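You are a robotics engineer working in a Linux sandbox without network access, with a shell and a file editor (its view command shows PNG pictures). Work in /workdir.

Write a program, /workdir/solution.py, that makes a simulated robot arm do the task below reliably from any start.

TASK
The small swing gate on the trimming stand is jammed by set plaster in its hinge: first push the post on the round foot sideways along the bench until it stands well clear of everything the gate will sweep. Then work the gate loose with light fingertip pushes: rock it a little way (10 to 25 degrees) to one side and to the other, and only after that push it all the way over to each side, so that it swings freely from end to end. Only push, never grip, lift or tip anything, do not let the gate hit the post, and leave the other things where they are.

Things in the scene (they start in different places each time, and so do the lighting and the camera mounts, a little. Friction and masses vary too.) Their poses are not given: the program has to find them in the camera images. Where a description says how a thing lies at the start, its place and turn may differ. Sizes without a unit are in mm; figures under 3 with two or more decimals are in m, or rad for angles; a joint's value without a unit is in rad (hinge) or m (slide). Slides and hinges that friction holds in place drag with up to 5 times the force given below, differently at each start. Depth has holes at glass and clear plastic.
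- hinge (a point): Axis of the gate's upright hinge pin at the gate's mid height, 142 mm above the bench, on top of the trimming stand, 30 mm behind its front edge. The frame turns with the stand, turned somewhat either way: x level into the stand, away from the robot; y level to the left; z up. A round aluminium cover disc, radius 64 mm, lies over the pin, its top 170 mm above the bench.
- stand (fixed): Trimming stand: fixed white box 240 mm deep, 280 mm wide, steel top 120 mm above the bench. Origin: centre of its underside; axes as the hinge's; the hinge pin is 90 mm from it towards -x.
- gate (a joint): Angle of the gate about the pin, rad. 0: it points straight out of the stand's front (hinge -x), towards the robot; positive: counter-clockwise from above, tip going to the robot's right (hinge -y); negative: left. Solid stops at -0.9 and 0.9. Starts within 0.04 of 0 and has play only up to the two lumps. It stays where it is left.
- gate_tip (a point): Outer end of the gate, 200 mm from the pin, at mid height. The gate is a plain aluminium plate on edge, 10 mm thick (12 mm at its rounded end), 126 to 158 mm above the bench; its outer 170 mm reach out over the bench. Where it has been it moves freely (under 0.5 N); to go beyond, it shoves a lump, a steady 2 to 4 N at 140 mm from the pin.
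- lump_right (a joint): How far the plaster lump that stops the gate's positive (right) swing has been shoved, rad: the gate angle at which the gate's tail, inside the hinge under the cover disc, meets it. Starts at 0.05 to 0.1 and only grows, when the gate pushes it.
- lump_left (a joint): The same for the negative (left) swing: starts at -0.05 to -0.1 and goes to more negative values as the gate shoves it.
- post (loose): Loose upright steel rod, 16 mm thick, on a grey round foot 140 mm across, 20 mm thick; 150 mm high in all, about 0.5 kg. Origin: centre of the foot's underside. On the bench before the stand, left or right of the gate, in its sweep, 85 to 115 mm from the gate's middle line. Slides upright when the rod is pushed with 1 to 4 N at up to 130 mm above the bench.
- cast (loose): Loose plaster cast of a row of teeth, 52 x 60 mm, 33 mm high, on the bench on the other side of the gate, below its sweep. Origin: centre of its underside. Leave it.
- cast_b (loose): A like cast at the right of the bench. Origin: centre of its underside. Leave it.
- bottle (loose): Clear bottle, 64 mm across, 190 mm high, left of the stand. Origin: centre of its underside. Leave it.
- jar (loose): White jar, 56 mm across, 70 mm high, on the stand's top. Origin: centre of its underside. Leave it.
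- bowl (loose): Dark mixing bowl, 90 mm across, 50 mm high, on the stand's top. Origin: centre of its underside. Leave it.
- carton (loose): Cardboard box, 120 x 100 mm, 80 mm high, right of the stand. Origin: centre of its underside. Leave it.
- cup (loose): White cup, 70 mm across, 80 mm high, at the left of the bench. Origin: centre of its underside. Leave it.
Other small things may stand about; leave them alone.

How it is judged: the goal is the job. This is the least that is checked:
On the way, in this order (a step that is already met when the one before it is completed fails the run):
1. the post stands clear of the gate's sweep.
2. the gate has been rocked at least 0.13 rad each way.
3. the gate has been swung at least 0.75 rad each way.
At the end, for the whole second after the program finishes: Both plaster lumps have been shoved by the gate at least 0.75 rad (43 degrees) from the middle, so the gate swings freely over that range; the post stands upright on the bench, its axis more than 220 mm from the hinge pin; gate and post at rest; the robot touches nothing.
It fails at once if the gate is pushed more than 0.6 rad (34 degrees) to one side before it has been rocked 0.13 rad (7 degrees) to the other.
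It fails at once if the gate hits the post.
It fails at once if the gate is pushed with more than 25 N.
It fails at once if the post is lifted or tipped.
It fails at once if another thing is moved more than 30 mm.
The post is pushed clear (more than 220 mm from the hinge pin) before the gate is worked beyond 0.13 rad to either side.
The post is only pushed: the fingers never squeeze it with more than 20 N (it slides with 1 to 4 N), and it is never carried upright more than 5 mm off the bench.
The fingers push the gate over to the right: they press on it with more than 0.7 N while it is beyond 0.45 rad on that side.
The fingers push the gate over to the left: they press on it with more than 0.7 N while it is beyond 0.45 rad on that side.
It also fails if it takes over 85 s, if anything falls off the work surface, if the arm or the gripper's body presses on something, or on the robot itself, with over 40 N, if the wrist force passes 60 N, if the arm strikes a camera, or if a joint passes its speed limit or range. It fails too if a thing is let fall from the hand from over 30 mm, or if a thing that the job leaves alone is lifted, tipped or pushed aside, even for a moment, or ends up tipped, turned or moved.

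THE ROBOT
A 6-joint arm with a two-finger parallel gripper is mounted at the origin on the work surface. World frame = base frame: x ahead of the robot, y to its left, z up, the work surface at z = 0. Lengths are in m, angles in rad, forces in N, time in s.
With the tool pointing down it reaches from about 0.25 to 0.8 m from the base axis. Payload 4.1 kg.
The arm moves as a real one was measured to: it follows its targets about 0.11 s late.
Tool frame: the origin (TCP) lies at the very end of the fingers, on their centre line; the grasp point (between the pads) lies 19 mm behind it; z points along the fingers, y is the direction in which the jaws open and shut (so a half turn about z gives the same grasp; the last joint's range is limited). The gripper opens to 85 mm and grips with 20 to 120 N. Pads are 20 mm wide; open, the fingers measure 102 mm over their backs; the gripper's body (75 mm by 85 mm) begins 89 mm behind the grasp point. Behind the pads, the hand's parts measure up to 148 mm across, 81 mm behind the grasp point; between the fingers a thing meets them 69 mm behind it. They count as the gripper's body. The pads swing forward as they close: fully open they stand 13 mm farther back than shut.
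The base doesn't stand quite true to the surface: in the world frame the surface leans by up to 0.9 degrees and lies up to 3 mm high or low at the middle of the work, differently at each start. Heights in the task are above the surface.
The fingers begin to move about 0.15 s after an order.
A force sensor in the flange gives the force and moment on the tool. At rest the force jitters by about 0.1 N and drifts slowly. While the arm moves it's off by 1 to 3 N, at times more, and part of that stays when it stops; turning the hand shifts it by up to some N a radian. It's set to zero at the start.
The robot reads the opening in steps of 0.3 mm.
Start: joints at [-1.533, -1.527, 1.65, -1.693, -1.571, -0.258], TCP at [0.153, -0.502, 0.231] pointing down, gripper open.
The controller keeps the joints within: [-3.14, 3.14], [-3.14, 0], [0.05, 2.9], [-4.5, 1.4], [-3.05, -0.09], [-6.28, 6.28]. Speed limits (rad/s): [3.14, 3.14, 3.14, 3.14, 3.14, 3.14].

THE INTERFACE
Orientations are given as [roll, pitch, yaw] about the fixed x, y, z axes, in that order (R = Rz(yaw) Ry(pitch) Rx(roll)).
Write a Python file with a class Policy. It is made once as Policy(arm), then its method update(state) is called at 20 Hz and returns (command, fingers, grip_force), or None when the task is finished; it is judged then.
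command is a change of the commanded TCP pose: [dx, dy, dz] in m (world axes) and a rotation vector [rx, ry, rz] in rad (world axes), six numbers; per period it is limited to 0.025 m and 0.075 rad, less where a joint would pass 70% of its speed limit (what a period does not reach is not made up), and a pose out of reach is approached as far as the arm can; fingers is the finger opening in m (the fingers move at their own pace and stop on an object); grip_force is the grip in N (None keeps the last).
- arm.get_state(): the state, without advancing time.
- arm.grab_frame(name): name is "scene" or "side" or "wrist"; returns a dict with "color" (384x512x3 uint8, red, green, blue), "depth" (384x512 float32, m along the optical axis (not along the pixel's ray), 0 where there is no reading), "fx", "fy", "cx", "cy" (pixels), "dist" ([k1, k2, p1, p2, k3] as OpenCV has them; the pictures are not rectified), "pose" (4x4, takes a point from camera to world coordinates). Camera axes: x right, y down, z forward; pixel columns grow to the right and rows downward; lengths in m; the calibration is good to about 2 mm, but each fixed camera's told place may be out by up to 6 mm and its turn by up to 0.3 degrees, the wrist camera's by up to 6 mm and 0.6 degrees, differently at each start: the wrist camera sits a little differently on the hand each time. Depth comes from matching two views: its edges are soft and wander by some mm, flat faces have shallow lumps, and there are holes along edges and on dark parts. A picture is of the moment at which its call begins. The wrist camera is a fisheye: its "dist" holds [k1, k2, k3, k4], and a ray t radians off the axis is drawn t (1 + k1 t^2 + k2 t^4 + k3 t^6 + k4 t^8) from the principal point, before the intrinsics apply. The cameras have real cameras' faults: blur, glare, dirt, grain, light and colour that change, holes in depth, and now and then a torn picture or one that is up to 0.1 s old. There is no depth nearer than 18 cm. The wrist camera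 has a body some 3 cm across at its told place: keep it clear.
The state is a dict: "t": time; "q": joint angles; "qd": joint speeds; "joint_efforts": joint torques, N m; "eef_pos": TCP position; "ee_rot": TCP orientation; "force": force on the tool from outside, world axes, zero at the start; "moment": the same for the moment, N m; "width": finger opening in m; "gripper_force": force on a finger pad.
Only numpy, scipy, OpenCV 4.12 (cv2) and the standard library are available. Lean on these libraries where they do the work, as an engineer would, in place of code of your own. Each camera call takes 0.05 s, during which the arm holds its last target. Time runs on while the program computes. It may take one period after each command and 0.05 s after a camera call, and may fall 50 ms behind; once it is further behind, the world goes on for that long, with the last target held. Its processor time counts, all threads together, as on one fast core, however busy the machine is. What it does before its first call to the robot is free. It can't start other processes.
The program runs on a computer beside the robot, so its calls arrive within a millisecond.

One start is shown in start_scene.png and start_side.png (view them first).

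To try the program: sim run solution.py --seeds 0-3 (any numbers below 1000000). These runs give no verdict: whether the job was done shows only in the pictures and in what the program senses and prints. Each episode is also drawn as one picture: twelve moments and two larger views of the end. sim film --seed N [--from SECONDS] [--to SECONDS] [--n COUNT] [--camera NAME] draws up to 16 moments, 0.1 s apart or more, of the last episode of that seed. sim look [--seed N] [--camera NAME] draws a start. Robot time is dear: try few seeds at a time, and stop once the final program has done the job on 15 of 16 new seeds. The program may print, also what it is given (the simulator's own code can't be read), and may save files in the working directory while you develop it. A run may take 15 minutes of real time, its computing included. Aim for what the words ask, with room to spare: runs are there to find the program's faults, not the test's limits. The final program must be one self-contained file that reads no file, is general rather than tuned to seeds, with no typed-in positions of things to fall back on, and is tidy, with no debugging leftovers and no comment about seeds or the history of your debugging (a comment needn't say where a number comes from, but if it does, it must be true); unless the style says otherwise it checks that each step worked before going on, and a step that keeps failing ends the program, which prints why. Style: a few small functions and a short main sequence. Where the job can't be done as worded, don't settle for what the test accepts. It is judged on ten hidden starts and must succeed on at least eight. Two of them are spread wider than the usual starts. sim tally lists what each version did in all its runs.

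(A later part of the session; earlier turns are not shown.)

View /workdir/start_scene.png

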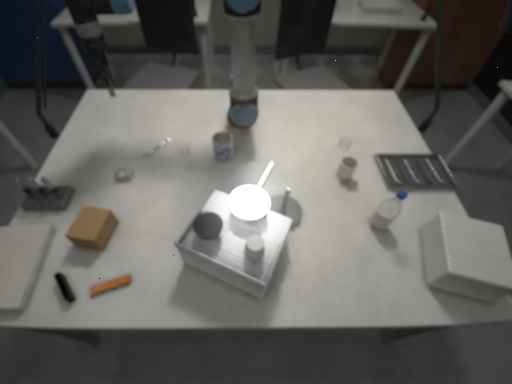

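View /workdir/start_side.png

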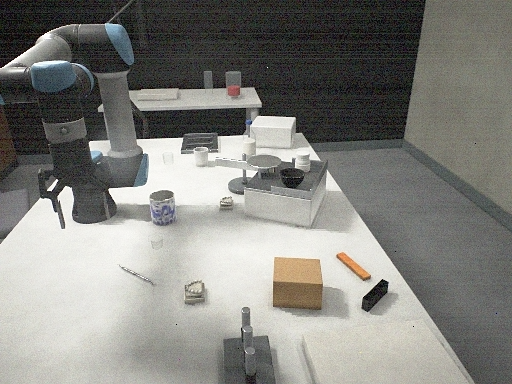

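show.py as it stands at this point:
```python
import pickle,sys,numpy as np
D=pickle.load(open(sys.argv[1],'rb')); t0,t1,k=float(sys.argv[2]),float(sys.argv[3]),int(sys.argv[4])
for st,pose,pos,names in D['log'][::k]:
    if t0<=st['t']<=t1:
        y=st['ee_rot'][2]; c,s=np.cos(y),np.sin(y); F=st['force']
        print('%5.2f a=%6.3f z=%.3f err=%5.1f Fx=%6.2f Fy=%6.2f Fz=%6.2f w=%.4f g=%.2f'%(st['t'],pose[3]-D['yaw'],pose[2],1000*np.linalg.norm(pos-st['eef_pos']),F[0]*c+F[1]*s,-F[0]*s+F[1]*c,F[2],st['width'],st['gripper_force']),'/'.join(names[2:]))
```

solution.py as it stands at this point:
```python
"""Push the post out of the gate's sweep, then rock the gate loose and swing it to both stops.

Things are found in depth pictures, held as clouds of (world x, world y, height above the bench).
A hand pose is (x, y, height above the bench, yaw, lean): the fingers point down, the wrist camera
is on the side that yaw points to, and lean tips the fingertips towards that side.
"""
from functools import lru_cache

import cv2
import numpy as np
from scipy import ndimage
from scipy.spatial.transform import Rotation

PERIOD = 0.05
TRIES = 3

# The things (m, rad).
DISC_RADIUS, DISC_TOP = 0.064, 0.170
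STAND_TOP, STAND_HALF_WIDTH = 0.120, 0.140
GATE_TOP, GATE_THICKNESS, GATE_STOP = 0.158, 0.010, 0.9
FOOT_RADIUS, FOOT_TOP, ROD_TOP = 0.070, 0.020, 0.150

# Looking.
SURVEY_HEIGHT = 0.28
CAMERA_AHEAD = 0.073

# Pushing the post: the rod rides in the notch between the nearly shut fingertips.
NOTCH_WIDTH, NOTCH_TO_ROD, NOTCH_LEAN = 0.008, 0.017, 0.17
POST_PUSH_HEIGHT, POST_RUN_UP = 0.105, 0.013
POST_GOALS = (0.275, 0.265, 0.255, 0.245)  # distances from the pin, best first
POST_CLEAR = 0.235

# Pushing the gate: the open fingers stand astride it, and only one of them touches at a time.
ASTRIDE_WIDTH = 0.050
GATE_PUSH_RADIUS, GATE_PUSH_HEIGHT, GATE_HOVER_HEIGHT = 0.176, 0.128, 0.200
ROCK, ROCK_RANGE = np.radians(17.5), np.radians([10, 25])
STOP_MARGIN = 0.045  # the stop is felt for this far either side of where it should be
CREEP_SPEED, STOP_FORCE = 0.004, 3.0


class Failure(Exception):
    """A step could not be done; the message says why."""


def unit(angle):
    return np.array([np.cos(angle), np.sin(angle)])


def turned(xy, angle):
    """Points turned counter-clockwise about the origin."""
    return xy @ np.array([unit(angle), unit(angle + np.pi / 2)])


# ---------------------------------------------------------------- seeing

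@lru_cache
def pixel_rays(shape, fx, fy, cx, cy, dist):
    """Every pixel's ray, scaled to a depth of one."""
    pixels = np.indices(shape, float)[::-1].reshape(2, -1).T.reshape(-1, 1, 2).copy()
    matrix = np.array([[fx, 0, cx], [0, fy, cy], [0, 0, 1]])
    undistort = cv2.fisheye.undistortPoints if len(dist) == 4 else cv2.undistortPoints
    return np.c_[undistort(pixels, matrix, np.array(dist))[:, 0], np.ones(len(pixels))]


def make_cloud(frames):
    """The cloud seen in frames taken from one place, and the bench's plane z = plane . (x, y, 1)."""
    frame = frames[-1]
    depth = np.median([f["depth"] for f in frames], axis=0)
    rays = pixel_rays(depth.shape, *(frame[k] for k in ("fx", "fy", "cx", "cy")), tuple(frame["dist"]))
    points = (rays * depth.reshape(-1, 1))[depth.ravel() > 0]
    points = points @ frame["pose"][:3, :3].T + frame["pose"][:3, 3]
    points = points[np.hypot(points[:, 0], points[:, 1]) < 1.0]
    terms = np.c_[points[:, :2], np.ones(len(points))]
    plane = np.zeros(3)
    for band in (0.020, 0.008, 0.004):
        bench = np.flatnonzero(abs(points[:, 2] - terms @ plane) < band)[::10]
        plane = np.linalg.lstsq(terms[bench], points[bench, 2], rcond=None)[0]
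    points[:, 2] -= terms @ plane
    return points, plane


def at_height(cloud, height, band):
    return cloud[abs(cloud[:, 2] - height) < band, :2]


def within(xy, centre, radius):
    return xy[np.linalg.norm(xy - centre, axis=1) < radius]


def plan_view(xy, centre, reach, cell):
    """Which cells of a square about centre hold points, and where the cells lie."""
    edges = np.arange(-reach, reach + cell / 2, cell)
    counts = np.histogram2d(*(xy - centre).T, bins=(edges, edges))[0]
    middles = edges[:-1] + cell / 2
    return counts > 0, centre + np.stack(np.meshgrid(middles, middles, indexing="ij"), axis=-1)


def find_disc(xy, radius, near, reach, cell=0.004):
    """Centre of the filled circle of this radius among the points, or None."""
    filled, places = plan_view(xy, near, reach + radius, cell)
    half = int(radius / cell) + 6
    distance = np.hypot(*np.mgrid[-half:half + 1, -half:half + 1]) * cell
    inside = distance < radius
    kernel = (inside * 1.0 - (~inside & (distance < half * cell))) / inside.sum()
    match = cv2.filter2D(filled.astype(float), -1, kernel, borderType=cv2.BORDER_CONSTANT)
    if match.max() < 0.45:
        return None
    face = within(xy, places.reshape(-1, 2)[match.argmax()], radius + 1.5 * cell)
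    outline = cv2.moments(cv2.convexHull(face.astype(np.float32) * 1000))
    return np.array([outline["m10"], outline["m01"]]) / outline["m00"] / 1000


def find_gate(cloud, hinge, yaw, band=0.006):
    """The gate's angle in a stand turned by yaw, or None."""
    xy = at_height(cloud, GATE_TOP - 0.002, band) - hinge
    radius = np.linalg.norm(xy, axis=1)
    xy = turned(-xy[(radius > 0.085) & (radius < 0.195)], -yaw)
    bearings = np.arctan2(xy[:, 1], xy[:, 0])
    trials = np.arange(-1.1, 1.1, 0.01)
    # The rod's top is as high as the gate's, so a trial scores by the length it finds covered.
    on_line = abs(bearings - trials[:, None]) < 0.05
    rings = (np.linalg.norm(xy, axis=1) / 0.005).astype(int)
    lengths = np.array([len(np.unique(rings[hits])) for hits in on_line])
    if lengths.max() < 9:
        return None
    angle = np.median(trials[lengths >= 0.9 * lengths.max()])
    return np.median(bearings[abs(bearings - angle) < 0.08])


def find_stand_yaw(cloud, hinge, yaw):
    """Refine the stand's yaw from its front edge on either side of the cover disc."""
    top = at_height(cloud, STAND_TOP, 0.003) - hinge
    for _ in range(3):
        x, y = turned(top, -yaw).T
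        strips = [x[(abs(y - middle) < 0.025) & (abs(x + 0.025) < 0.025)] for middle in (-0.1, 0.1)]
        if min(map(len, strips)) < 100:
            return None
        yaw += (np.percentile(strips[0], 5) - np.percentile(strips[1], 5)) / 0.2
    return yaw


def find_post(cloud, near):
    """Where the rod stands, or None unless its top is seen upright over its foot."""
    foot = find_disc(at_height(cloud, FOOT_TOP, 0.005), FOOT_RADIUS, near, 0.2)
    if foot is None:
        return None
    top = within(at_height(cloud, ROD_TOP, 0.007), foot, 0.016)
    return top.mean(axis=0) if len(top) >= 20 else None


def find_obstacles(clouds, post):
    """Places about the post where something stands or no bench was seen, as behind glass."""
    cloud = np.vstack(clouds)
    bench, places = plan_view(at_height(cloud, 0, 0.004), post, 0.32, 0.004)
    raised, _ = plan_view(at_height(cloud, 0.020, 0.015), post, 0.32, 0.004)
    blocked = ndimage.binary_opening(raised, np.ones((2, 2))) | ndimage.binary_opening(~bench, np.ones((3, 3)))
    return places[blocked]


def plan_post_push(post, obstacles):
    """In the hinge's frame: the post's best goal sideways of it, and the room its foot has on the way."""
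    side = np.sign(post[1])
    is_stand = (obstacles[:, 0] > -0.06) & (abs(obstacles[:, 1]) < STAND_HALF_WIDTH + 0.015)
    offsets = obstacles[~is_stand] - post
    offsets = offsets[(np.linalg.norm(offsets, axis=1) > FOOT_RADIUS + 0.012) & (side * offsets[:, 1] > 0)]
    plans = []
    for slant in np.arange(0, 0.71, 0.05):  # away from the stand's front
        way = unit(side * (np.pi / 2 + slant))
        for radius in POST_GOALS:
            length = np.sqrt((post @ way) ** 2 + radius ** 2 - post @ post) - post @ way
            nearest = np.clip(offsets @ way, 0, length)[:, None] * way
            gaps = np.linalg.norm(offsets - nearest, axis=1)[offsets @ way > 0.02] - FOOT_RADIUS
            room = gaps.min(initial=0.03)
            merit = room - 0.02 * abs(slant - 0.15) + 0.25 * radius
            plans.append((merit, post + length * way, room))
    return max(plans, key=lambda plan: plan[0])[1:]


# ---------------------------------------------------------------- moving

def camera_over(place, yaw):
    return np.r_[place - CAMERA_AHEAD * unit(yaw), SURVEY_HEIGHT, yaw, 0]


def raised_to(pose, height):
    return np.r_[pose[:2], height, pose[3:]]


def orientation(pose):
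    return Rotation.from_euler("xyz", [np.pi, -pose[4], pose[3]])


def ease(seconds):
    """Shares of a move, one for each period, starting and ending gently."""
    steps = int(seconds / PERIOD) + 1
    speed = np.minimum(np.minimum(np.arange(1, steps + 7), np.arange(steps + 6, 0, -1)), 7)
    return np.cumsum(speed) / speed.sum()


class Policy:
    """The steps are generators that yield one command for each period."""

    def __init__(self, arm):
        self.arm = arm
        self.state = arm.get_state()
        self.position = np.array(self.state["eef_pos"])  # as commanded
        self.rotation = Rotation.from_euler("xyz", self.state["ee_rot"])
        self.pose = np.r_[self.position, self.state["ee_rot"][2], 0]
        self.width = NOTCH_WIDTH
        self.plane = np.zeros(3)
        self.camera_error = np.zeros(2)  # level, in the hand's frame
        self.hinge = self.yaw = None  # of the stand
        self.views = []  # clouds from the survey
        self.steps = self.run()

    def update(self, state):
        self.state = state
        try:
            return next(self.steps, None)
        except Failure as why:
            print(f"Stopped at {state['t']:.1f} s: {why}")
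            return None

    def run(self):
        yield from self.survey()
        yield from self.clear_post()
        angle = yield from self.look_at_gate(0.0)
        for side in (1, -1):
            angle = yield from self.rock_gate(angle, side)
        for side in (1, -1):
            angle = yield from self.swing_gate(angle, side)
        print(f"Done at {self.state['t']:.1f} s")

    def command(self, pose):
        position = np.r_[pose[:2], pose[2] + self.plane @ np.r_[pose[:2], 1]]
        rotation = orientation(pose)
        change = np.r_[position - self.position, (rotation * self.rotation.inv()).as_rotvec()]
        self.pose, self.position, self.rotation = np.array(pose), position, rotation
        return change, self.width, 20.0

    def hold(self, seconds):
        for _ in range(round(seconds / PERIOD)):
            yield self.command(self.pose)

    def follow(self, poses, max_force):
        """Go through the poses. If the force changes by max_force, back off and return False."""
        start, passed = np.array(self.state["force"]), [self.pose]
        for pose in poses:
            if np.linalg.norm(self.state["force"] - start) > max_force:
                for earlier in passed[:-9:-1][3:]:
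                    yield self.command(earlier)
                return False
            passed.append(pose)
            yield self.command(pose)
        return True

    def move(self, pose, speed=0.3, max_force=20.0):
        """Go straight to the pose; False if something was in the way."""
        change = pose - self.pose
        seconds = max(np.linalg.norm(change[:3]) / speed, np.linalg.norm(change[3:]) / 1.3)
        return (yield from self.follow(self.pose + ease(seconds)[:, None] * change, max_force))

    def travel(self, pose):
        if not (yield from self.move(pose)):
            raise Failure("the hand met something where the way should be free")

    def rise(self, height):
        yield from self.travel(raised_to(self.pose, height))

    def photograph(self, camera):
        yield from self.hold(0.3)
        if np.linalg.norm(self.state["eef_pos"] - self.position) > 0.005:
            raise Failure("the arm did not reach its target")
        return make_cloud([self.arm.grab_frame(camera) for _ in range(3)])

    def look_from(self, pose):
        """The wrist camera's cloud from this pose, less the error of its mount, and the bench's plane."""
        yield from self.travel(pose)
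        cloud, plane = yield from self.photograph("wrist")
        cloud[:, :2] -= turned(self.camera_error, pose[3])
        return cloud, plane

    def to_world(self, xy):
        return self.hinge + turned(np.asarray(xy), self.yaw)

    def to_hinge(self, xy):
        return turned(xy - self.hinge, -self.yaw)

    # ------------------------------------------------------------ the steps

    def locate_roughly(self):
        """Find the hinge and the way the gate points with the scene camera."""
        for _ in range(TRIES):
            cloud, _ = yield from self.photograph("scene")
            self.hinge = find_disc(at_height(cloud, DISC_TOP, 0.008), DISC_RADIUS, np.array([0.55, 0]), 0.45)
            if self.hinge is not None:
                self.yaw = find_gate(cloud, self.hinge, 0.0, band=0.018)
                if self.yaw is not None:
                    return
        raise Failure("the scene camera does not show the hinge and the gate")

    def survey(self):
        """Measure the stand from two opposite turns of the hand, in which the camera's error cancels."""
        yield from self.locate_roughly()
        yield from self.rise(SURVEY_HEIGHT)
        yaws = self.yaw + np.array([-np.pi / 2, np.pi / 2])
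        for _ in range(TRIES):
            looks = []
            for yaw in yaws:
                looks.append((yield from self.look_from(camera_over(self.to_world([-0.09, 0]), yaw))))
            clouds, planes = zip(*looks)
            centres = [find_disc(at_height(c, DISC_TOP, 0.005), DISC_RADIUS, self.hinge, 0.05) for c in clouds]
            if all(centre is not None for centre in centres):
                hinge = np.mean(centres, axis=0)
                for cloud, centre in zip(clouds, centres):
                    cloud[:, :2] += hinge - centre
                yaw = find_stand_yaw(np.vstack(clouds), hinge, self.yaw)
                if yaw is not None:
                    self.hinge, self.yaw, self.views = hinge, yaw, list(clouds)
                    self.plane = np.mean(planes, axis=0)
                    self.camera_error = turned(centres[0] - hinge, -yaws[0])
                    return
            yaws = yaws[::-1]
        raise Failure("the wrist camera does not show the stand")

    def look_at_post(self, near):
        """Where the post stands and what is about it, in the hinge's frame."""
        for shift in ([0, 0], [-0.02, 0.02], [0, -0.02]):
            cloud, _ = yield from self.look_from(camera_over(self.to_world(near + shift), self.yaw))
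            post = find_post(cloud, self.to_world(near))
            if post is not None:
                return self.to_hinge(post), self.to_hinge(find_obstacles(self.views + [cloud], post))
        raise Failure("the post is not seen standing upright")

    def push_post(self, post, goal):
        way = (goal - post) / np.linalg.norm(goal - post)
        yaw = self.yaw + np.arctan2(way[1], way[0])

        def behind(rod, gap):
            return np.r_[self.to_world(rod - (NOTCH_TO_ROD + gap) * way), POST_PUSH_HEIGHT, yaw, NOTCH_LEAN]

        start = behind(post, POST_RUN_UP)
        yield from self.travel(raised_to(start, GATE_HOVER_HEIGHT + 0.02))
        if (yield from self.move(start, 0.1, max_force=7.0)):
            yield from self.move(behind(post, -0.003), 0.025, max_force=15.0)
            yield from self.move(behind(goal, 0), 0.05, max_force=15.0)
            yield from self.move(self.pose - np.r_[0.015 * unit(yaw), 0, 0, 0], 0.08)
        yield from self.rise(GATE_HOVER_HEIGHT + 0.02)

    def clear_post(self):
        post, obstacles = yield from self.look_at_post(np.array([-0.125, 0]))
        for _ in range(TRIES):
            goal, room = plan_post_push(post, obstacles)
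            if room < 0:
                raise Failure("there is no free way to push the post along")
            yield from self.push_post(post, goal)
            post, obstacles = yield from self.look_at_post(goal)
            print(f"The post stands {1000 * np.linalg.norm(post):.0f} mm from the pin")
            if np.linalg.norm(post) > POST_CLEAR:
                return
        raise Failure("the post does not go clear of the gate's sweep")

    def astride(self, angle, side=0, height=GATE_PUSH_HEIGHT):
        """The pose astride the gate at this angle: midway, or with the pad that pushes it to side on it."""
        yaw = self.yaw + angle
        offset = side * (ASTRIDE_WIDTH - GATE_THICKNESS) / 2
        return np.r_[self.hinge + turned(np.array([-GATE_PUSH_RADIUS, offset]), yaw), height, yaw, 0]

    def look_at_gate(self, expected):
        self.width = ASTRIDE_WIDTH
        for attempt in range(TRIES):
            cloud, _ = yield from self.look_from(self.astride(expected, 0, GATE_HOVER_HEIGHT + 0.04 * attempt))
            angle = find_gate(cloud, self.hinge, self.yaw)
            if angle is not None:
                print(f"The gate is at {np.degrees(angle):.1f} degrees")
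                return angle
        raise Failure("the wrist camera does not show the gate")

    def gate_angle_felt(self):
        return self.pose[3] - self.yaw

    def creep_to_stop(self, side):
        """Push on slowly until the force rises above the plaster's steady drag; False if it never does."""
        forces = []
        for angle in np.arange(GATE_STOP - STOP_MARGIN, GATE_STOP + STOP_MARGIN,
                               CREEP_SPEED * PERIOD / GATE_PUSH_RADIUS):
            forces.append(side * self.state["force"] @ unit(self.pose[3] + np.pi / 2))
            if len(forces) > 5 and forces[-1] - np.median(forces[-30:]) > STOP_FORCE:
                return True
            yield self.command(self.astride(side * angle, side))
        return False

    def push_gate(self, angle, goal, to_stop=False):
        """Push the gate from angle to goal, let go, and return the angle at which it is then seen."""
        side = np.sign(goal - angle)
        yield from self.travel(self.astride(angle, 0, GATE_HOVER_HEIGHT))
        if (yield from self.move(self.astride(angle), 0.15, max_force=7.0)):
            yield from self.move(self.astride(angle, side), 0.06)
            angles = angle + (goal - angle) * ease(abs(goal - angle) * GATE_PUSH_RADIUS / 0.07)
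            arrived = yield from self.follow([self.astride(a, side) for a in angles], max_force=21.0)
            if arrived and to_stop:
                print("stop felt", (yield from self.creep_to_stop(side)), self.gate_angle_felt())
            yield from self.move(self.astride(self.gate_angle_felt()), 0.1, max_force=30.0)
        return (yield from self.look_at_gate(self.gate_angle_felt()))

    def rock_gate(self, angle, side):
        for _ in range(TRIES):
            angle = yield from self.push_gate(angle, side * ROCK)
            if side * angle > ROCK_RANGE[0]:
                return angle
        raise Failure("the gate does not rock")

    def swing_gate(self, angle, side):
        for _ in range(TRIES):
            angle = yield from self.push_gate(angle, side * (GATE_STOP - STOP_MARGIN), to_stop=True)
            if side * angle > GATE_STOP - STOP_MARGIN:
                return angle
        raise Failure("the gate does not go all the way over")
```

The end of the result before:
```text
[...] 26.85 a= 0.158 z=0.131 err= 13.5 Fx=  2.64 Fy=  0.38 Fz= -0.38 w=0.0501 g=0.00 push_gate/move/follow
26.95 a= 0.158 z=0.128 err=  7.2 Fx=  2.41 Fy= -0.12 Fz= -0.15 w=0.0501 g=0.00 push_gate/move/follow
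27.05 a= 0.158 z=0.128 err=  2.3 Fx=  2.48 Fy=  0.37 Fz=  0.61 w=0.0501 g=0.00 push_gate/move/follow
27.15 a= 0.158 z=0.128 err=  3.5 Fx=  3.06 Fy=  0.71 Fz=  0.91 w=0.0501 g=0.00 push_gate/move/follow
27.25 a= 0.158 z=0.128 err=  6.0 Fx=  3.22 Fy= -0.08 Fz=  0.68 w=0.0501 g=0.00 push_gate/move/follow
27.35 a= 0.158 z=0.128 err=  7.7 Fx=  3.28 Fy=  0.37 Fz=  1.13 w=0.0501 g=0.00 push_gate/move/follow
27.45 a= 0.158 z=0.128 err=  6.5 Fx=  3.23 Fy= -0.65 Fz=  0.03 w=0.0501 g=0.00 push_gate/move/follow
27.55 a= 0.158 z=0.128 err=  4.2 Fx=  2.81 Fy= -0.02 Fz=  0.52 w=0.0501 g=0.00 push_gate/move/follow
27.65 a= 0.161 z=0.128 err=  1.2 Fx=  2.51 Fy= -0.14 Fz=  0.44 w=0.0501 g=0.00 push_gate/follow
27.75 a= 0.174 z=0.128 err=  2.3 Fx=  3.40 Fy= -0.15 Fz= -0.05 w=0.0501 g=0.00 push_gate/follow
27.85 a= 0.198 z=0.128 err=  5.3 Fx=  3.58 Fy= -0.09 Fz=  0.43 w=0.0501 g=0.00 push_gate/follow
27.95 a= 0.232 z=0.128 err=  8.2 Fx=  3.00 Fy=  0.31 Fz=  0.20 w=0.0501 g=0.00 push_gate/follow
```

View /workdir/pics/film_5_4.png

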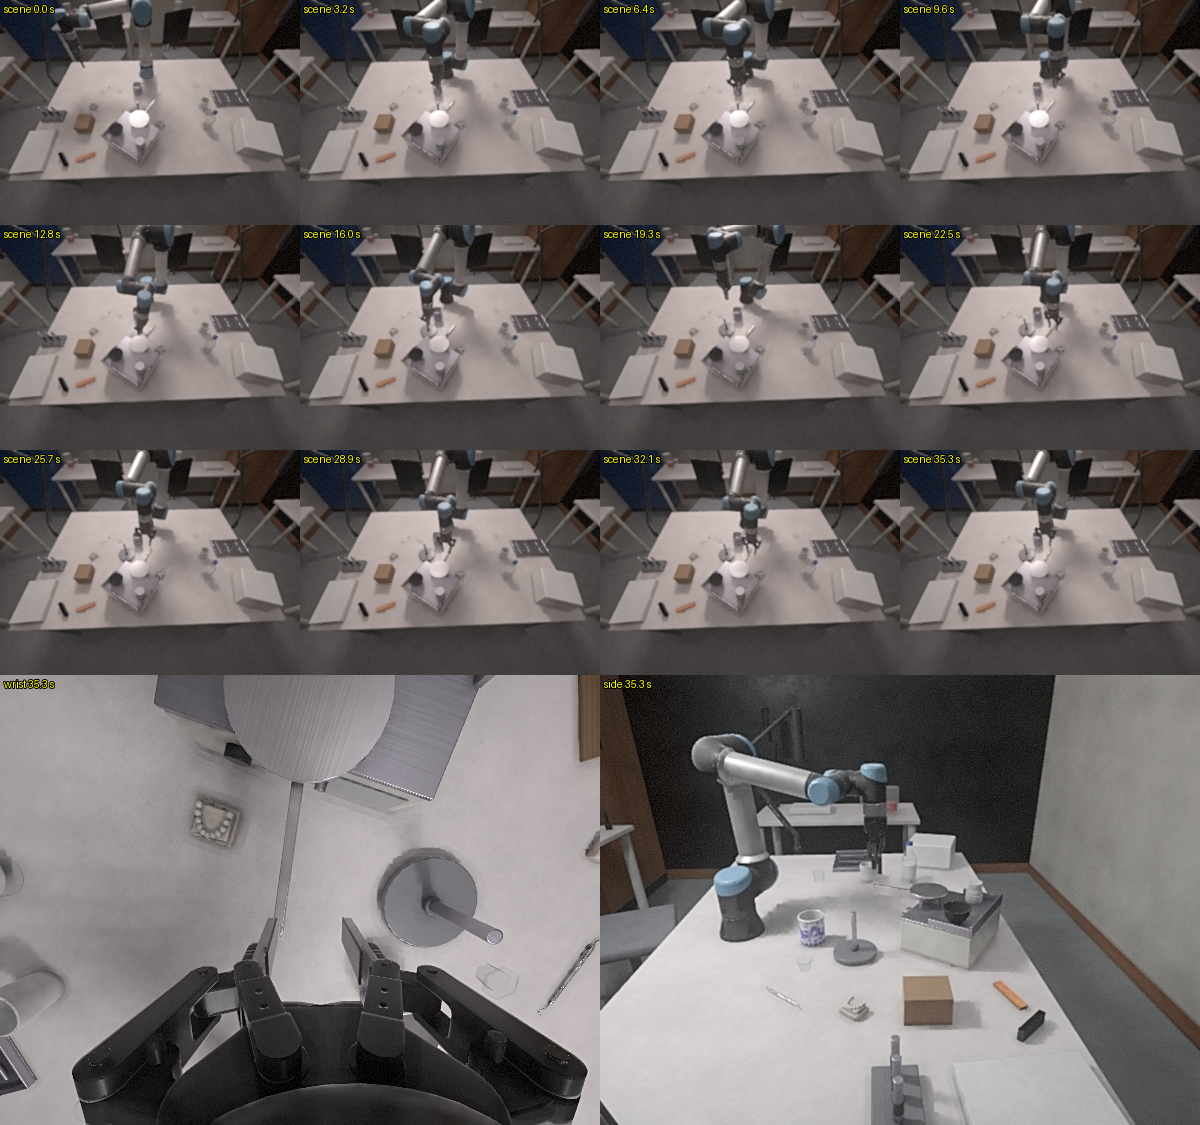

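```bash
cd /workdir; sed -i 's/offset = side \* (ASTRIDE/offset = -side * (ASTRIDE/' solution.py; cat solution.py tail.py > dev.py; sim run dev.py --seeds 4; python3 show.py data/r4.pkl 22.5 70 2 | grep -v -e look_ -e travel | awk '$0!~/g=0.00/ || NR%3==0'
```

```text
seed 4: stopped at 35.90 s: the program stopped with an error, or used up its computing time (35.9 s)
  peaks (forces smoothed over 0.04 s; joint_speed as a share of its limit): {'wrist_N': 7.43, 'joint_speed': 0.47}
  printed:
    Traceback (most recent call last):
      File "/workdir/dev.py", line 431, in update
        r=super().update(st)
      File "/workdir/dev.py", line 219, in update
        return next(self.steps, None)
      File "/workdir/dev.py", line 231, in run
        angle = yield from self.swing_gate(angle, side)
                ^^^^^^^^^^^^^^^^^^^^^^^^^^^^^^^^^^^^^^^
      File "/workdir/dev.py", line 415, in swing_gate
        angle = yield from self.push_gate(angle, side * (GATE_STOP - STOP_MARGIN), to_stop=True)
                ^^^^^^^^^^^^^^^^^^^^^^^^^^^^^^^^^^^^^^^^^^^^^^^^^^^^^^^^^^^^^^^^^^^^^^^^^^^^^^^^
      File "/workdir/dev.py", line 402, in push_gate
        print("stop felt", (yield from self.creep_to_stop(side)), self.gate_angle_felt())
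                            ^^^^^^^^^^^^^^^^^^^^^^^^^^^^^^^^^^^
      File "/workdir/dev.py", line 387, in creep_to_stop
        forces.append(side * self.state["force"] @ unit(self.pose[3] + np.pi / 2))
                      ~~~~~~~~~~~~~~~~~~~~~~~~~~~^~~~~~~~~~~~~~~~~~~~~~~~~~~~~~~~
    ValueError: matmul: Input operand 1 has a mismatch in its core dimension 0, with gufunc signature (n?,k),(k,m?)->(n?,m?) (size 2 is different from 3)
    The post stands 274 mm from the pin
    The gate is at 0.6 degrees
    The gate is at 16.6 degrees
    The gate is at -16.6 degrees
seed 4 drawn, picture: /workdir/pics/film_6_4.png
1 run
Traceback (most recent call last):
  File "/workdir/show.py", line 2, in <module>
    D=pickle.load(open(sys.argv[1],'rb')); t0,t1,k=float(sys.argv[2]),float(sys.argv[3]),int(sys.argv[4])
                  ~~~~^^^^^^^^^^^^^^^^^^
FileNotFoundError: [Errno 2] No such file or directory: 'data/r4.pkl'
```

```bash
cd /workdir; python3 - <<'E'
s=open('solution.py').read()
s=s.replace('''side * self.state["force"] @ unit(self.pose[3] + np.pi / 2)''','''self.state["gripper_force"]''').replace("0.004, 3.0","0.004, 2.0")
s=s.replace("np.arange(GATE_STOP - STOP_MARGIN, GATE_STOP + STOP_MARGIN,","np.arange(GATE_STOP - STOP_MARGIN, GATE_STOP + 2*STOP_MARGIN,")
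open('solution.py','w').write(s)
E
cat solution.py tail.py > dev.py; sim run dev.py --seeds 4; python3 show.py data/r4.pkl 22.5 70 2 | grep -v -e look_ -e travel | awk '$0!~/g=0.00/ || NR%3==0'
```

```text
seed 4: ran (51.76 s, 0.06 s of it while the program computed)
  peaks (forces smoothed over 0.04 s; joint_speed as a share of its limit): {'wrist_N': 14.39, 'joint_speed': 0.47}
  printed:
    The post stands 274 mm from the pin
    The gate is at 0.6 degrees
    The gate is at 16.6 degrees
    The gate is at -16.6 degrees
    stop felt True 0.9049999999999985
    The gate is at 50.7 degrees
    stop felt True -0.9152272727272709
    The gate is at -51.4 degrees
    Done at 50.2 s
    data/r4.pkl [ 0.64713172 -0.05483329] -0.589988267338769 [0.00138798 0.00087755] [-0.01170204 -0.0056896   0.00502397]
seed 4 drawn, picture: /workdir/pics/film_7_4.png
1 run
22.70 a= 0.011 z=0.128 err=  3.4 Fx=  2.53 Fy=  0.96 Fz=  0.20 w=0.0501 g=0.00 push_gate/move/follow
23.00 a= 0.011 z=0.128 err=  6.4 Fx=  2.09 Fy=  1.08 Fz=  0.31 w=0.0501 g=0.00 push_gate/move/follow
23.30 a= 0.028 z=0.128 err=  3.1 Fx=  1.78 Fy=  0.71 Fz=  0.56 w=0.0501 g=0.13 push_gate/follow
23.40 a= 0.053 z=0.128 err=  5.8 Fx=  2.37 Fy=  1.07 Fz= -0.19 w=0.0501 g=0.11 push_gate/follow
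23.50 a= 0.089 z=0.128 err=  8.8 Fx=  2.22 Fy=  1.60 Fz=  0.20 w=0.0501 g=0.11 push_gate/follow
23.60 a= 0.129 z=0.128 err= 10.4 Fx=  2.31 Fy=  1.59 Fz= -1.06 w=0.0501 g=0.64 push_gate/follow
23.70 a= 0.168 z=0.128 err= 11.2 Fx=  3.56 Fy=  6.60 Fz= -1.65 w=0.0501 g=2.89 push_gate/follow
23.80 a= 0.207 z=0.128 err= 11.3 Fx=  4.23 Fy=  6.00 Fz= -0.85 w=0.0501 g=2.90 push_gate/follow
23.90 a= 0.247 z=0.128 err= 11.3 Fx=  4.16 Fy=  6.72 Fz= -1.50 w=0.0501 g=2.90 push_gate/follow
24.00 a= 0.277 z=0.128 err=  9.9 Fx=  3.51 Fy=  6.17 Fz= -0.69 w=0.0501 g=2.89 push_gate/follow
24.10 a= 0.297 z=0.128 err=  7.2 Fx=  4.51 Fy=  5.96 Fz= -1.37 w=0.0501 g=2.88 push_gate/follow
24.20 a= 0.305 z=0.128 err=  4.1 Fx=  4.23 Fy=  5.85 Fz= -1.35 w=0.0501 g=2.86 push_gate/follow
24.30 a= 0.305 z=0.128 err=  0.5 Fx=  4.37 Fy=  5.97 Fz= -1.18 w=0.0501 g=2.83 push_gate/move/follow
24.40 a= 0.305 z=0.128 err=  5.0 Fx=  4.15 Fy=  4.46 Fz= -1.07 w=0.0501 g=2.07 push_gate/move/follow
24.50 a= 0.305 z=0.128 err=  9.0 Fx=  3.40 Fy= -0.18 Fz= -0.79 w=0.0501 g=0.00 push_gate/move/follow
26.15 a= 0.290 z=0.197 err=  3.1 Fx=  3.86 Fy=  0.53 Fz=  0.45 w=0.0501 g=0.00 push_gate/move/follow
26.45 a= 0.290 z=0.164 err= 20.4 Fx=  2.67 Fy=  0.20 Fz=  1.10 w=0.0501 g=0.00 push_gate/move/follow
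26.75 a= 0.290 z=0.131 err= 13.5 Fx=  3.70 Fy=  0.16 Fz= -0.22 w=0.0501 g=0.00 push_gate/move/follow
27.05 a= 0.290 z=0.128 err=  3.5 Fx=  2.86 Fy= -0.21 Fz=  0.77 w=0.0501 g=0.00 push_gate/move/follow
27.35 a= 0.290 z=0.128 err=  6.5 Fx=  3.77 Fy=  0.29 Fz=  1.01 w=0.0501 g=0.00 push_gate/move/follow
27.65 a= 0.273 z=0.128 err=  3.1 Fx=  2.92 Fy= -0.65 Fz=  0.40 w=0.0501 g=0.00 push_gate/follow
27.75 a= 0.248 z=0.128 err=  5.9 Fx=  3.17 Fy= -1.24 Fz=  0.08 w=0.0501 g=0.11 push_gate/follow
27.85 a= 0.211 z=0.128 err=  8.9 Fx=  3.47 Fy= -1.37 Fz=  0.74 w=0.0501 g=0.12 push_gate/follow
27.95 a= 0.171 z=0.128 err= 10.6 Fx=  2.90 Fy= -0.92 Fz=  0.17 w=0.0501 g=0.12 push_gate/follow
28.05 a= 0.131 z=0.128 err= 10.9 Fx=  2.50 Fy= -0.33 Fz= -0.75 w=0.0501 g=0.12 push_gate/follow
28.15 a= 0.092 z=0.128 err= 10.9 Fx=  2.73 Fy=  0.41 Fz= -0.78 w=0.0501 g=0.12 push_gate/follow
28.25 a= 0.052 z=0.128 err= 10.9 Fx=  2.99 Fy= -0.46 Fz=  0.20 w=0.0501 g=0.12 push_gate/follow
28.35 a= 0.012 z=0.128 err= 10.9 Fx=  2.83 Fy= -1.26 Fz=  0.53 w=0.0501 g=0.12 push_gate/follow
28.45 a=-0.027 z=0.128 err= 10.9 Fx=  2.38 Fy=  0.69 Fz= -0.12 w=0.0501 g=0.12 push_gate/follow
28.55 a=-0.067 z=0.128 err= 10.9 Fx=  2.24 Fy= -0.25 Fz=  0.40 w=0.0501 g=0.12 push_gate/follow
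28.65 a=-0.107 z=0.128 err= 10.9 Fx=  1.99 Fy= -0.36 Fz=  1.26 w=0.0501 g=0.12 push_gate/follow
28.75 a=-0.147 z=0.128 err= 10.9 Fx=  2.61 Fy=  0.59 Fz=  0.67 w=0.0501 g=0.12 push_gate/follow
28.85 a=-0.186 z=0.128 err= 11.4 Fx=  0.97 Fy= -5.87 Fz=  2.48 w=0.0501 g=2.96 push_gate/follow
28.95 a=-0.226 z=0.128 err= 11.4 Fx= -0.14 Fy= -5.42 Fz=  3.91 w=0.0501 g=2.95 push_gate/follow
29.05 a=-0.263 z=0.128 err= 10.9 Fx=  0.78 Fy= -4.89 Fz=  3.83 w=0.0501 g=2.96 push_gate/follow
29.15 a=-0.288 z=0.128 err=  8.6 Fx=  0.29 Fy= -4.99 Fz=  3.56 w=0.0501 g=2.95 push_gate/follow
29.25 a=-0.303 z=0.128 err=  5.6 Fx=  0.32 Fy= -5.99 Fz=  2.94 w=0.0501 g=2.94 push_gate/follow
29.35 a=-0.305 z=0.128 err=  1.9 Fx= -0.12 Fy= -5.87 Fz=  4.96 w=0.0501 g=2.93 push_gate/move/follow
29.45 a=-0.305 z=0.128 err=  2.3 Fx=  0.45 Fy= -4.83 Fz=  4.92 w=0.0501 g=2.86 push_gate/move/follow
29.55 a=-0.305 z=0.128 err=  6.1 Fx=  2.28 Fy= -1.51 Fz=  1.59 w=0.0501 g=0.99 push_gate/move/follow
29.75 a=-0.305 z=0.128 err=  7.0 Fx=  1.77 Fy=  0.69 Fz= -0.34 w=0.0501 g=0.00 push_gate/move/follow
31.40 a=-0.289 z=0.190 err=  8.8 Fx=  1.61 Fy=  0.58 Fz=  0.22 w=0.0501 g=0.00 push_gate/move/follow
31.70 a=-0.289 z=0.150 err= 22.0 Fx=  1.36 Fy=  0.30 Fz=  0.62 w=0.0501 g=0.00 push_gate/move/follow
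32.00 a=-0.289 z=0.128 err=  7.2 Fx=  1.61 Fy=  0.87 Fz= -0.19 w=0.0501 g=0.00 push_gate/move/follow
32.30 a=-0.289 z=0.128 err=  5.9 Fx=  1.23 Fy=  1.33 Fz= -0.63 w=0.0501 g=0.00 push_gate/move/follow
32.60 a=-0.289 z=0.128 err=  4.1 Fx=  1.08 Fy=  0.72 Fz=  0.23 w=0.0501 g=0.00 push_gate/move/follow
32.80 a=-0.272 z=0.128 err=  3.1 Fx=  0.90 Fy=  1.29 Fz=  0.49 w=0.0501 g=0.02 push_gate/follow
32.90 a=-0.247 z=0.128 err=  5.8 Fx=  1.46 Fy=  0.78 Fz=  0.09 w=0.0501 g=0.11 push_gate/follow
33.00 a=-0.210 z=0.128 err=  8.8 Fx=  1.47 Fy=  1.70 Fz= -0.18 w=0.0501 g=0.11 push_gate/follow
33.10 a=-0.171 z=0.128 err= 10.4 Fx=  0.88 Fy=  1.00 Fz=  0.23 w=0.0501 g=0.11 push_gate/follow
33.20 a=-0.131 z=0.128 err= 10.8 Fx=  1.41 Fy=  1.95 Fz= -0.23 w=0.0501 g=0.11 push_gate/follow
33.30 a=-0.092 z=0.128 err= 10.8 Fx=  2.26 Fy=  1.53 Fz=  0.49 w=0.0501 g=0.11 push_gate/follow
33.40 a=-0.052 z=0.128 err= 10.8 Fx=  1.80 Fy=  1.26 Fz= -1.01 w=0.0501 g=0.11 push_gate/follow
33.50 a=-0.013 z=0.128 err= 10.8 Fx=  1.00 Fy=  0.57 Fz=  0.20 w=0.0501 g=0.11 push_gate/follow
33.60 a= 0.026 z=0.128 err= 10.8 Fx=  2.12 Fy=  0.86 Fz= -0.75 w=0.0501 g=0.11 push_gate/follow
33.70 a= 0.066 z=0.128 err= 10.8 Fx=  3.01 Fy=  0.64 Fz=  0.97 w=0.0501 g=0.11 push_gate/follow
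33.80 a= 0.105 z=0.128 err= 10.8 Fx=  2.27 Fy=  1.40 Fz=  0.08 w=0.0501 g=0.11 push_gate/follow
33.90 a= 0.145 z=0.128 err= 10.8 Fx=  2.61 Fy=  1.71 Fz= -0.31 w=0.0501 g=0.11 push_gate/follow
34.00 a= 0.184 z=0.128 err= 10.8 Fx=  2.82 Fy=  1.35 Fz= -0.04 w=0.0501 g=0.11 push_gate/follow
34.10 a= 0.224 z=0.128 err= 10.8 Fx=  3.34 Fy=  1.13 Fz= -1.20 w=0.0501 g=0.11 push_gate/follow
34.20 a= 0.263 z=0.128 err= 10.8 Fx=  3.25 Fy=  0.53 Fz=  0.26 w=0.0501 g=0.11 push_gate/follow
34.30 a= 0.303 z=0.128 err= 10.8 Fx=  3.40 Fy=  0.01 Fz= -0.07 w=0.0501 g=0.11 push_gate/follow
34.40 a= 0.342 z=0.128 err= 10.8 Fx=  2.30 Fy=  0.38 Fz= -0.45 w=0.0501 g=0.11 push_gate/follow
34.50 a= 0.382 z=0.128 err= 11.3 Fx=  4.73 Fy=  5.73 Fz= -0.79 w=0.0501 g=2.90 push_gate/follow
34.60 a= 0.421 z=0.128 err= 11.4 Fx=  5.05 Fy=  5.86 Fz= -0.22 w=0.0501 g=2.90 push_gate/follow
34.70 a= 0.460 z=0.128 err= 11.4 Fx=  4.40 Fy=  5.58 Fz=  0.02 w=0.0501 g=2.90 push_gate/follow
34.80 a= 0.500 z=0.128 err= 11.5 Fx=  4.17 Fy=  6.21 Fz= -0.44 w=0.0501 g=2.90 push_gate/follow
34.90 a= 0.539 z=0.128 err= 11.5 Fx=  3.70 Fy=  5.05 Fz=  0.19 w=0.0501 g=2.90 push_gate/follow
35.00 a= 0.579 z=0.128 err= 11.5 Fx=  4.96 Fy=  5.64 Fz=  0.63 w=0.0501 g=2.91 push_gate/follow
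35.10 a= 0.618 z=0.128 err= 11.5 Fx=  4.31 Fy=  5.61 Fz=  0.80 w=0.0501 g=2.91 push_gate/follow
35.20 a= 0.658 z=0.128 err= 11.5 Fx=  3.67 Fy=  5.11 Fz=  1.21 w=0.0501 g=2.91 push_gate/follow
35.30 a= 0.697 z=0.128 err= 11.5 Fx=  4.09 Fy=  5.20 Fz=  0.51 w=0.0501 g=2.91 push_gate/follow
35.40 a= 0.737 z=0.128 err= 11.5 Fx=  3.03 Fy=  5.33 Fz=  0.73 w=0.0501 g=2.91 push_gate/follow
35.50 a= 0.776 z=0.128 err= 11.5 Fx=  4.32 Fy=  5.21 Fz=  1.46 w=0.0501 g=2.91 push_gate/follow
35.60 a= 0.813 z=0.128 err= 11.0 Fx=  4.61 Fy=  4.34 Fz=  0.35 w=0.0501 g=2.91 push_gate/follow
35.70 a= 0.838 z=0.128 err=  8.7 Fx=  4.19 Fy=  4.90 Fz=  0.48 w=0.0501 g=2.90 push_gate/follow
35.80 a= 0.852 z=0.128 err=  5.7 Fx=  4.73 Fy=  4.72 Fz=  0.50 w=0.0501 g=2.88 push_gate/follow
35.90 a= 0.855 z=0.128 err=  2.6 Fx=  4.58 Fy=  4.31 Fz=  2.48 w=0.0501 g=2.86 push_gate/creep_to_stop
36.00 a= 0.857 z=0.128 err=  1.4 Fx=  5.17 Fy=  4.01 Fz=  1.78 w=0.0501 g=2.85 push_gate/creep_to_stop
36.10 a= 0.860 z=0.128 err=  1.3 Fx=  4.98 Fy=  5.08 Fz=  1.59 w=0.0501 g=2.84 push_gate/creep_to_stop
36.20 a= 0.862 z=0.128 err=  1.2 Fx=  5.11 Fy=  4.47 Fz=  1.14 w=0.0501 g=2.84 push_gate/creep_to_stop
36.30 a= 0.864 z=0.128 err=  1.2 Fx=  5.16 Fy=  4.39 Fz=  1.49 w=0.0501 g=2.84 push_gate/creep_to_stop
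36.40 a= 0.866 z=0.128 err=  1.2 Fx=  5.05 Fy=  4.02 Fz=  1.36 w=0.0501 g=2.84 push_gate/creep_to_stop
36.50 a= 0.869 z=0.128 err=  1.2 Fx=  5.13 Fy=  3.83 Fz=  1.25 w=0.0501 g=2.84 push_gate/creep_to_stop
36.60 a= 0.871 z=0.128 err=  1.2 Fx=  4.77 Fy=  4.33 Fz=  1.59 w=0.0501 g=2.84 push_gate/creep_to_stop
36.70 a= 0.873 z=0.128 err=  1.2 Fx=  4.75 Fy=  4.25 Fz=  0.94 w=0.0501 g=2.84 push_gate/creep_to_stop
36.80 a= 0.875 z=0.128 err=  1.2 Fx=  4.77 Fy=  4.16 Fz=  1.58 w=0.0501 g=2.84 push_gate/creep_to_stop
36.90 a= 0.878 z=0.128 err=  1.2 Fx=  4.91 Fy=  4.13 Fz=  1.40 w=0.0501 g=2.84 push_gate/creep_to_stop
37.00 a= 0.880 z=0.128 err=  1.2 Fx=  4.80 Fy=  3.78 Fz=  1.09 w=0.0501 g=2.84 push_gate/creep_to_stop
37.10 a= 0.882 z=0.128 err=  1.2 Fx=  4.95 Fy=  4.05 Fz=  0.65 w=0.0501 g=2.84 push_gate/creep_to_stop
37.20 a= 0.885 z=0.128 err=  1.2 Fx=  5.03 Fy=  4.19 Fz=  0.50 w=0.0501 g=2.84 push_gate/creep_to_stop
37.30 a= 0.887 z=0.128 err=  1.2 Fx=  4.06 Fy=  4.43 Fz=  1.11 w=0.0501 g=2.84 push_gate/creep_to_stop
37.40 a= 0.889 z=0.128 err=  1.2 Fx=  5.06 Fy=  4.56 Fz=  0.82 w=0.0501 g=2.84 push_gate/creep_to_stop
37.50 a= 0.891 z=0.128 err=  1.2 Fx=  4.80 Fy=  4.08 Fz=  0.99 w=0.0501 g=2.84 push_gate/creep_to_stop
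37.60 a= 0.894 z=0.128 err=  1.2 Fx=  4.70 Fy=  4.80 Fz=  0.73 w=0.0501 g=2.84 push_gate/creep_to_stop
37.70 a= 0.896 z=0.128 err=  1.2 Fx=  4.83 Fy=  4.63 Fz=  1.04 w=0.0501 g=2.84 push_gate/creep_to_stop
37.80 a= 0.898 z=0.128 err=  1.2 Fx=  4.64 Fy=  4.07 Fz=  0.80 w=0.0501 g=2.84 push_gate/creep_to_stop
37.90 a= 0.900 z=0.128 err=  1.2 Fx=  4.10 Fy=  3.64 Fz=  0.53 w=0.0501 g=2.84 push_gate/creep_to_stop
38.00 a= 0.903 z=0.128 err=  1.3 Fx=  4.00 Fy=  4.93 Fz=  1.31 w=0.0501 g=3.42 push_gate/creep_to_stop
38.10 a= 0.905 z=0.128 err=  1.5 Fx=  3.91 Fy=  7.84 Fz=  3.47 w=0.0501 g=4.80 push_gate/creep_to_stop
38.20 a= 0.905 z=0.128 err=  0.6 Fx=  3.56 Fy=  9.71 Fz=  4.61 w=0.0501 g=6.01 push_gate/move/follow
38.30 a= 0.905 z=0.128 err=  4.7 Fx=  4.41 Fy=  2.04 Fz=  1.77 w=0.0501 g=2.54 push_gate/move/follow
38.60 a= 0.905 z=0.128 err=  4.7 Fx=  4.95 Fy= -2.14 Fz= -0.16 w=0.0501 g=0.00 push_gate/move/follow
40.25 a= 0.885 z=0.178 err= 15.1 Fx=  4.88 Fy= -1.58 Fz=  0.49 w=0.0501 g=0.00 push_gate/move/follow
40.55 a= 0.885 z=0.138 err= 19.2 Fx=  5.18 Fy= -1.83 Fz= -0.25 w=0.0501 g=0.00 push_gate/move/follow
40.85 a= 0.885 z=0.128 err=  2.2 Fx=  4.44 Fy= -2.41 Fz= -0.37 w=0.0501 g=0.00 push_gate/move/follow
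41.15 a= 0.885 z=0.128 err=  7.7 Fx=  3.82 Fy= -1.71 Fz= -0.31 w=0.0501 g=0.00 push_gate/move/follow
41.45 a= 0.882 z=0.128 err=  2.1 Fx=  4.58 Fy= -2.32 Fz= -0.51 w=0.0501 g=0.00 push_gate/follow
41.65 a= 0.843 z=0.128 err=  5.8 Fx=  4.64 Fy= -2.68 Fz=  0.43 w=0.0501 g=0.11 push_gate/follow
41.75 a= 0.806 z=0.128 err=  8.9 Fx=  4.34 Fy= -2.07 Fz=  0.58 w=0.0501 g=0.11 push_gate/follow
41.85 a= 0.767 z=0.128 err= 10.5 Fx=  3.71 Fy= -1.94 Fz=  0.96 w=0.0501 g=0.12 push_gate/follow
41.95 a= 0.727 z=0.128 err= 10.8 Fx=  4.56 Fy= -1.92 Fz=  0.72 w=0.0501 g=0.12 push_gate/follow
42.05 a= 0.687 z=0.128 err= 10.9 Fx=  3.85 Fy= -1.94 Fz=  0.34 w=0.0501 g=0.12 push_gate/follow
42.15 a= 0.648 z=0.128 err= 10.9 Fx=  4.14 Fy= -2.76 Fz= -0.45 w=0.0501 g=0.12 push_gate/follow
42.25 a= 0.608 z=0.128 err= 10.9 Fx=  4.58 Fy= -1.55 Fz=  0.84 w=0.0501 g=0.12 push_gate/follow
42.35 a= 0.569 z=0.128 err= 10.9 Fx=  3.75 Fy= -1.58 Fz=  0.78 w=0.0501 g=0.12 push_gate/follow
42.45 a= 0.529 z=0.128 err= 10.9 Fx=  4.47 Fy= -1.61 Fz= -0.04 w=0.0501 g=0.12 push_gate/follow
42.55 a= 0.490 z=0.128 err= 10.9 Fx=  4.26 Fy= -1.62 Fz=  0.13 w=0.0501 g=0.12 push_gate/follow
42.65 a= 0.450 z=0.128 err= 10.9 Fx=  4.53 Fy= -1.88 Fz=  0.42 w=0.0501 g=0.12 push_gate/follow
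42.75 a= 0.411 z=0.128 err= 10.9 Fx=  4.65 Fy= -1.39 Fz= -0.16 w=0.0501 g=0.12 push_gate/follow
42.85 a= 0.371 z=0.128 err= 10.9 Fx=  4.70 Fy= -0.67 Fz=  0.86 w=0.0501 g=0.12 push_gate/follow
42.95 a= 0.332 z=0.128 err= 10.9 Fx=  3.55 Fy= -1.61 Fz=  0.57 w=0.0501 g=0.12 push_gate/follow
43.05 a= 0.292 z=0.128 err= 10.9 Fx=  4.01 Fy= -0.51 Fz= -0.23 w=0.0501 g=0.11 push_gate/follow
43.15 a= 0.252 z=0.128 err= 10.9 Fx=  2.74 Fy= -1.06 Fz=  0.09 w=0.0501 g=0.11 push_gate/follow
43.25 a= 0.213 z=0.128 err= 10.9 Fx=  3.41 Fy= -1.11 Fz= -0.77 w=0.0501 g=0.11 push_gate/follow
43.35 a= 0.173 z=0.128 err= 10.9 Fx=  2.59 Fy= -0.74 Fz= -0.01 w=0.0501 g=0.11 push_gate/follow
43.45 a= 0.134 z=0.128 err= 10.9 Fx=  2.56 Fy= -0.73 Fz=  0.23 w=0.0501 g=0.11 push_gate/follow
43.55 a= 0.094 z=0.128 err= 10.9 Fx=  3.37 Fy= -0.30 Fz=  0.34 w=0.0501 g=0.11 push_gate/follow
43.65 a= 0.055 z=0.128 err= 10.9 Fx=  2.65 Fy= -0.72 Fz=  0.18 w=0.0501 g=0.12 push_gate/follow
43.75 a= 0.015 z=0.128 err= 10.9 Fx=  3.60 Fy= -0.30 Fz=  0.10 w=0.0501 g=0.12 push_gate/follow
43.85 a=-0.024 z=0.128 err= 10.9 Fx=  2.74 Fy= -0.47 Fz= -1.18 w=0.0501 g=0.12 push_gate/follow
43.95 a=-0.064 z=0.128 err= 10.9 Fx=  2.97 Fy=  0.61 Fz= -0.14 w=0.0501 g=0.12 push_gate/follow
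44.05 a=-0.104 z=0.128 err= 10.9 Fx=  2.77 Fy=  1.05 Fz= -0.10 w=0.0501 g=0.12 push_gate/follow
44.15 a=-0.143 z=0.128 err= 10.9 Fx=  2.94 Fy=  0.86 Fz=  0.17 w=0.0501 g=0.12 push_gate/follow
44.25 a=-0.183 z=0.128 err= 10.9 Fx=  1.68 Fy= -0.61 Fz= -0.53 w=0.0501 g=0.12 push_gate/follow
44.35 a=-0.222 z=0.128 err= 10.9 Fx=  1.46 Fy=  0.99 Fz=  0.18 w=0.0501 g=0.12 push_gate/follow
44.45 a=-0.262 z=0.128 err= 10.9 Fx=  2.01 Fy= -0.07 Fz=  0.15 w=0.0501 g=0.12 push_gate/follow
44.55 a=-0.301 z=0.128 err= 10.9 Fx=  1.65 Fy=  0.39 Fz=  0.58 w=0.0501 g=0.12 push_gate/follow
44.65 a=-0.341 z=0.128 err= 10.9 Fx=  2.28 Fy=  0.49 Fz=  0.11 w=0.0501 g=0.12 push_gate/follow
44.75 a=-0.380 z=0.128 err= 11.3 Fx=  0.60 Fy= -5.19 Fz=  3.48 w=0.0501 g=2.97 push_gate/follow
44.85 a=-0.420 z=0.128 err= 11.3 Fx= -0.59 Fy= -5.86 Fz=  3.14 w=0.0501 g=2.96 push_gate/follow
44.95 a=-0.459 z=0.128 err= 11.3 Fx= -0.39 Fy= -5.55 Fz=  2.37 w=0.0501 g=2.96 push_gate/follow
45.05 a=-0.499 z=0.128 err= 11.3 Fx= -0.02 Fy= -5.47 Fz=  4.18 w=0.0501 g=2.96 push_gate/follow
45.15 a=-0.539 z=0.128 err= 11.3 Fx= -0.28 Fy= -5.80 Fz=  3.19 w=0.0501 g=2.97 push_gate/follow
45.25 a=-0.578 z=0.128 err= 11.3 Fx= -0.38 Fy= -5.93 Fz=  4.04 w=0.0501 g=2.97 push_gate/follow
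45.35 a=-0.618 z=0.128 err= 11.3 Fx= -0.12 Fy= -6.29 Fz=  4.43 w=0.0501 g=2.97 push_gate/follow
45.45 a=-0.657 z=0.128 err= 11.3 Fx= -0.36 Fy= -5.63 Fz=  5.34 w=0.0501 g=2.97 push_gate/follow
45.55 a=-0.697 z=0.128 err= 11.3 Fx= -0.33 Fy= -5.70 Fz=  4.15 w=0.0501 g=2.97 push_gate/follow
45.65 a=-0.736 z=0.128 err= 11.3 Fx= -0.50 Fy= -5.92 Fz=  4.39 w=0.0501 g=2.97 push_gate/follow
45.75 a=-0.776 z=0.128 err= 11.2 Fx= -0.67 Fy= -5.19 Fz=  3.39 w=0.0501 g=2.97 push_gate/follow
45.85 a=-0.813 z=0.128 err= 10.7 Fx=  0.57 Fy= -6.40 Fz=  4.76 w=0.0501 g=2.97 push_gate/follow
45.95 a=-0.838 z=0.128 err=  8.4 Fx= -1.13 Fy= -6.00 Fz=  4.42 w=0.0501 g=2.97 push_gate/follow
46.05 a=-0.852 z=0.128 err=  5.5 Fx= -1.13 Fy= -6.36 Fz=  5.18 w=0.0501 g=2.95 push_gate/follow
46.15 a=-0.855 z=0.128 err=  2.4 Fx= -0.05 Fy= -5.59 Fz=  5.44 w=0.0501 g=2.94 push_gate/creep_to_stop
46.25 a=-0.857 z=0.128 err=  1.1 Fx= -0.66 Fy= -6.00 Fz=  5.61 w=0.0501 g=2.92 push_gate/creep_to_stop
46.35 a=-0.860 z=0.128 err=  1.0 Fx= -0.41 Fy= -5.75 Fz=  5.97 w=0.0501 g=2.91 push_gate/creep_to_stop
46.45 a=-0.862 z=0.128 err=  1.0 Fx=  0.00 Fy= -5.89 Fz=  5.09 w=0.0501 g=2.90 push_gate/creep_to_stop
46.55 a=-0.864 z=0.128 err=  1.0 Fx= -0.11 Fy= -5.90 Fz=  5.07 w=0.0501 g=2.90 push_gate/creep_to_stop
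46.65 a=-0.866 z=0.128 err=  1.0 Fx= -0.39 Fy= -5.57 Fz=  4.92 w=0.0501 g=2.90 push_gate/creep_to_stop
46.75 a=-0.869 z=0.128 err=  1.0 Fx= -0.98 Fy= -5.50 Fz=  5.43 w=0.0501 g=2.90 push_gate/creep_to_stop
46.85 a=-0.871 z=0.128 err=  1.0 Fx= -0.49 Fy= -5.33 Fz=  5.70 w=0.0501 g=2.91 push_gate/creep_to_stop
46.95 a=-0.873 z=0.128 err=  1.0 Fx= -0.47 Fy= -5.95 Fz=  5.18 w=0.0501 g=2.90 push_gate/creep_to_stop
47.05 a=-0.875 z=0.128 err=  1.0 Fx=  0.23 Fy= -5.81 Fz=  4.97 w=0.0501 g=2.91 push_gate/creep_to_stop
47.15 a=-0.878 z=0.128 err=  1.0 Fx=  0.50 Fy= -5.94 Fz=  5.16 w=0.0501 g=2.90 push_gate/creep_to_stop
47.25 a=-0.880 z=0.128 err=  1.0 Fx=  0.72 Fy= -6.14 Fz=  4.65 w=0.0501 g=2.91 push_gate/creep_to_stop
47.35 a=-0.882 z=0.128 err=  1.0 Fx=  0.27 Fy= -6.24 Fz=  5.02 w=0.0501 g=2.90 push_gate/creep_to_stop
47.45 a=-0.885 z=0.128 err=  1.0 Fx=  0.22 Fy= -6.12 Fz=  5.37 w=0.0501 g=2.90 push_gate/creep_to_stop
47.55 a=-0.887 z=0.128 err=  1.0 Fx=  0.32 Fy= -6.50 Fz=  5.28 w=0.0501 g=2.91 push_gate/creep_to_stop
47.65 a=-0.889 z=0.128 err=  1.0 Fx=  0.10 Fy= -6.26 Fz=  5.20 w=0.0501 g=2.91 push_gate/creep_to_stop
47.75 a=-0.891 z=0.128 err=  1.0 Fx=  0.36 Fy= -5.97 Fz=  5.20 w=0.0501 g=2.91 push_gate/creep_to_stop
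47.85 a=-0.894 z=0.128 err=  1.0 Fx= -0.44 Fy= -5.53 Fz=  5.10 w=0.0501 g=2.90 push_gate/creep_to_stop
47.95 a=-0.896 z=0.128 err=  1.0 Fx= -1.10 Fy= -5.42 Fz=  5.38 w=0.0501 g=2.90 push_gate/creep_to_stop
48.05 a=-0.898 z=0.128 err=  1.0 Fx= -0.73 Fy= -5.49 Fz=  5.57 w=0.0501 g=2.90 push_gate/creep_to_stop
48.15 a=-0.900 z=0.128 err=  1.0 Fx= -0.46 Fy= -6.18 Fz=  4.51 w=0.0501 g=2.90 push_gate/creep_to_stop
48.25 a=-0.903 z=0.128 err=  1.0 Fx= -0.11 Fy= -6.06 Fz=  4.71 w=0.0501 g=2.90 push_gate/creep_to_stop
48.35 a=-0.905 z=0.128 err=  1.0 Fx= -0.43 Fy= -5.76 Fz=  4.74 w=0.0501 g=2.90 push_gate/creep_to_stop
48.45 a=-0.907 z=0.128 err=  1.0 Fx= -0.36 Fy= -4.60 Fz=  5.07 w=0.0501 g=2.90 push_gate/creep_to_stop
48.55 a=-0.910 z=0.128 err=  1.0 Fx= -0.18 Fy= -5.17 Fz=  5.22 w=0.0501 g=2.90 push_gate/creep_to_stop
48.65 a=-0.912 z=0.128 err=  1.0 Fx= -0.16 Fy= -5.29 Fz=  5.65 w=0.0501 g=2.90 push_gate/creep_to_stop
48.75 a=-0.914 z=0.128 err=  1.1 Fx= -0.35 Fy= -7.73 Fz=  6.39 w=0.0501 g=4.12 push_gate/creep_to_stop
48.85 a=-0.915 z=0.128 err=  0.6 Fx=  0.22 Fy=-10.31 Fz=  8.01 w=0.0501 g=5.54 push_gate/move/follow
48.95 a=-0.915 z=0.128 err=  2.2 Fx=  0.48 Fy=-10.09 Fz=  8.17 w=0.0501 g=5.41 push_gate/move/follow
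49.05 a=-0.915 z=0.128 err=  6.1 Fx= -0.16 Fy= -2.64 Fz=  2.95 w=0.0501 g=1.57 push_gate/move/follow
49.25 a=-0.915 z=0.128 err=  7.1 Fx= -1.54 Fy= -0.21 Fz=  0.17 w=0.0501 g=0.00 push_gate/move/follow
```

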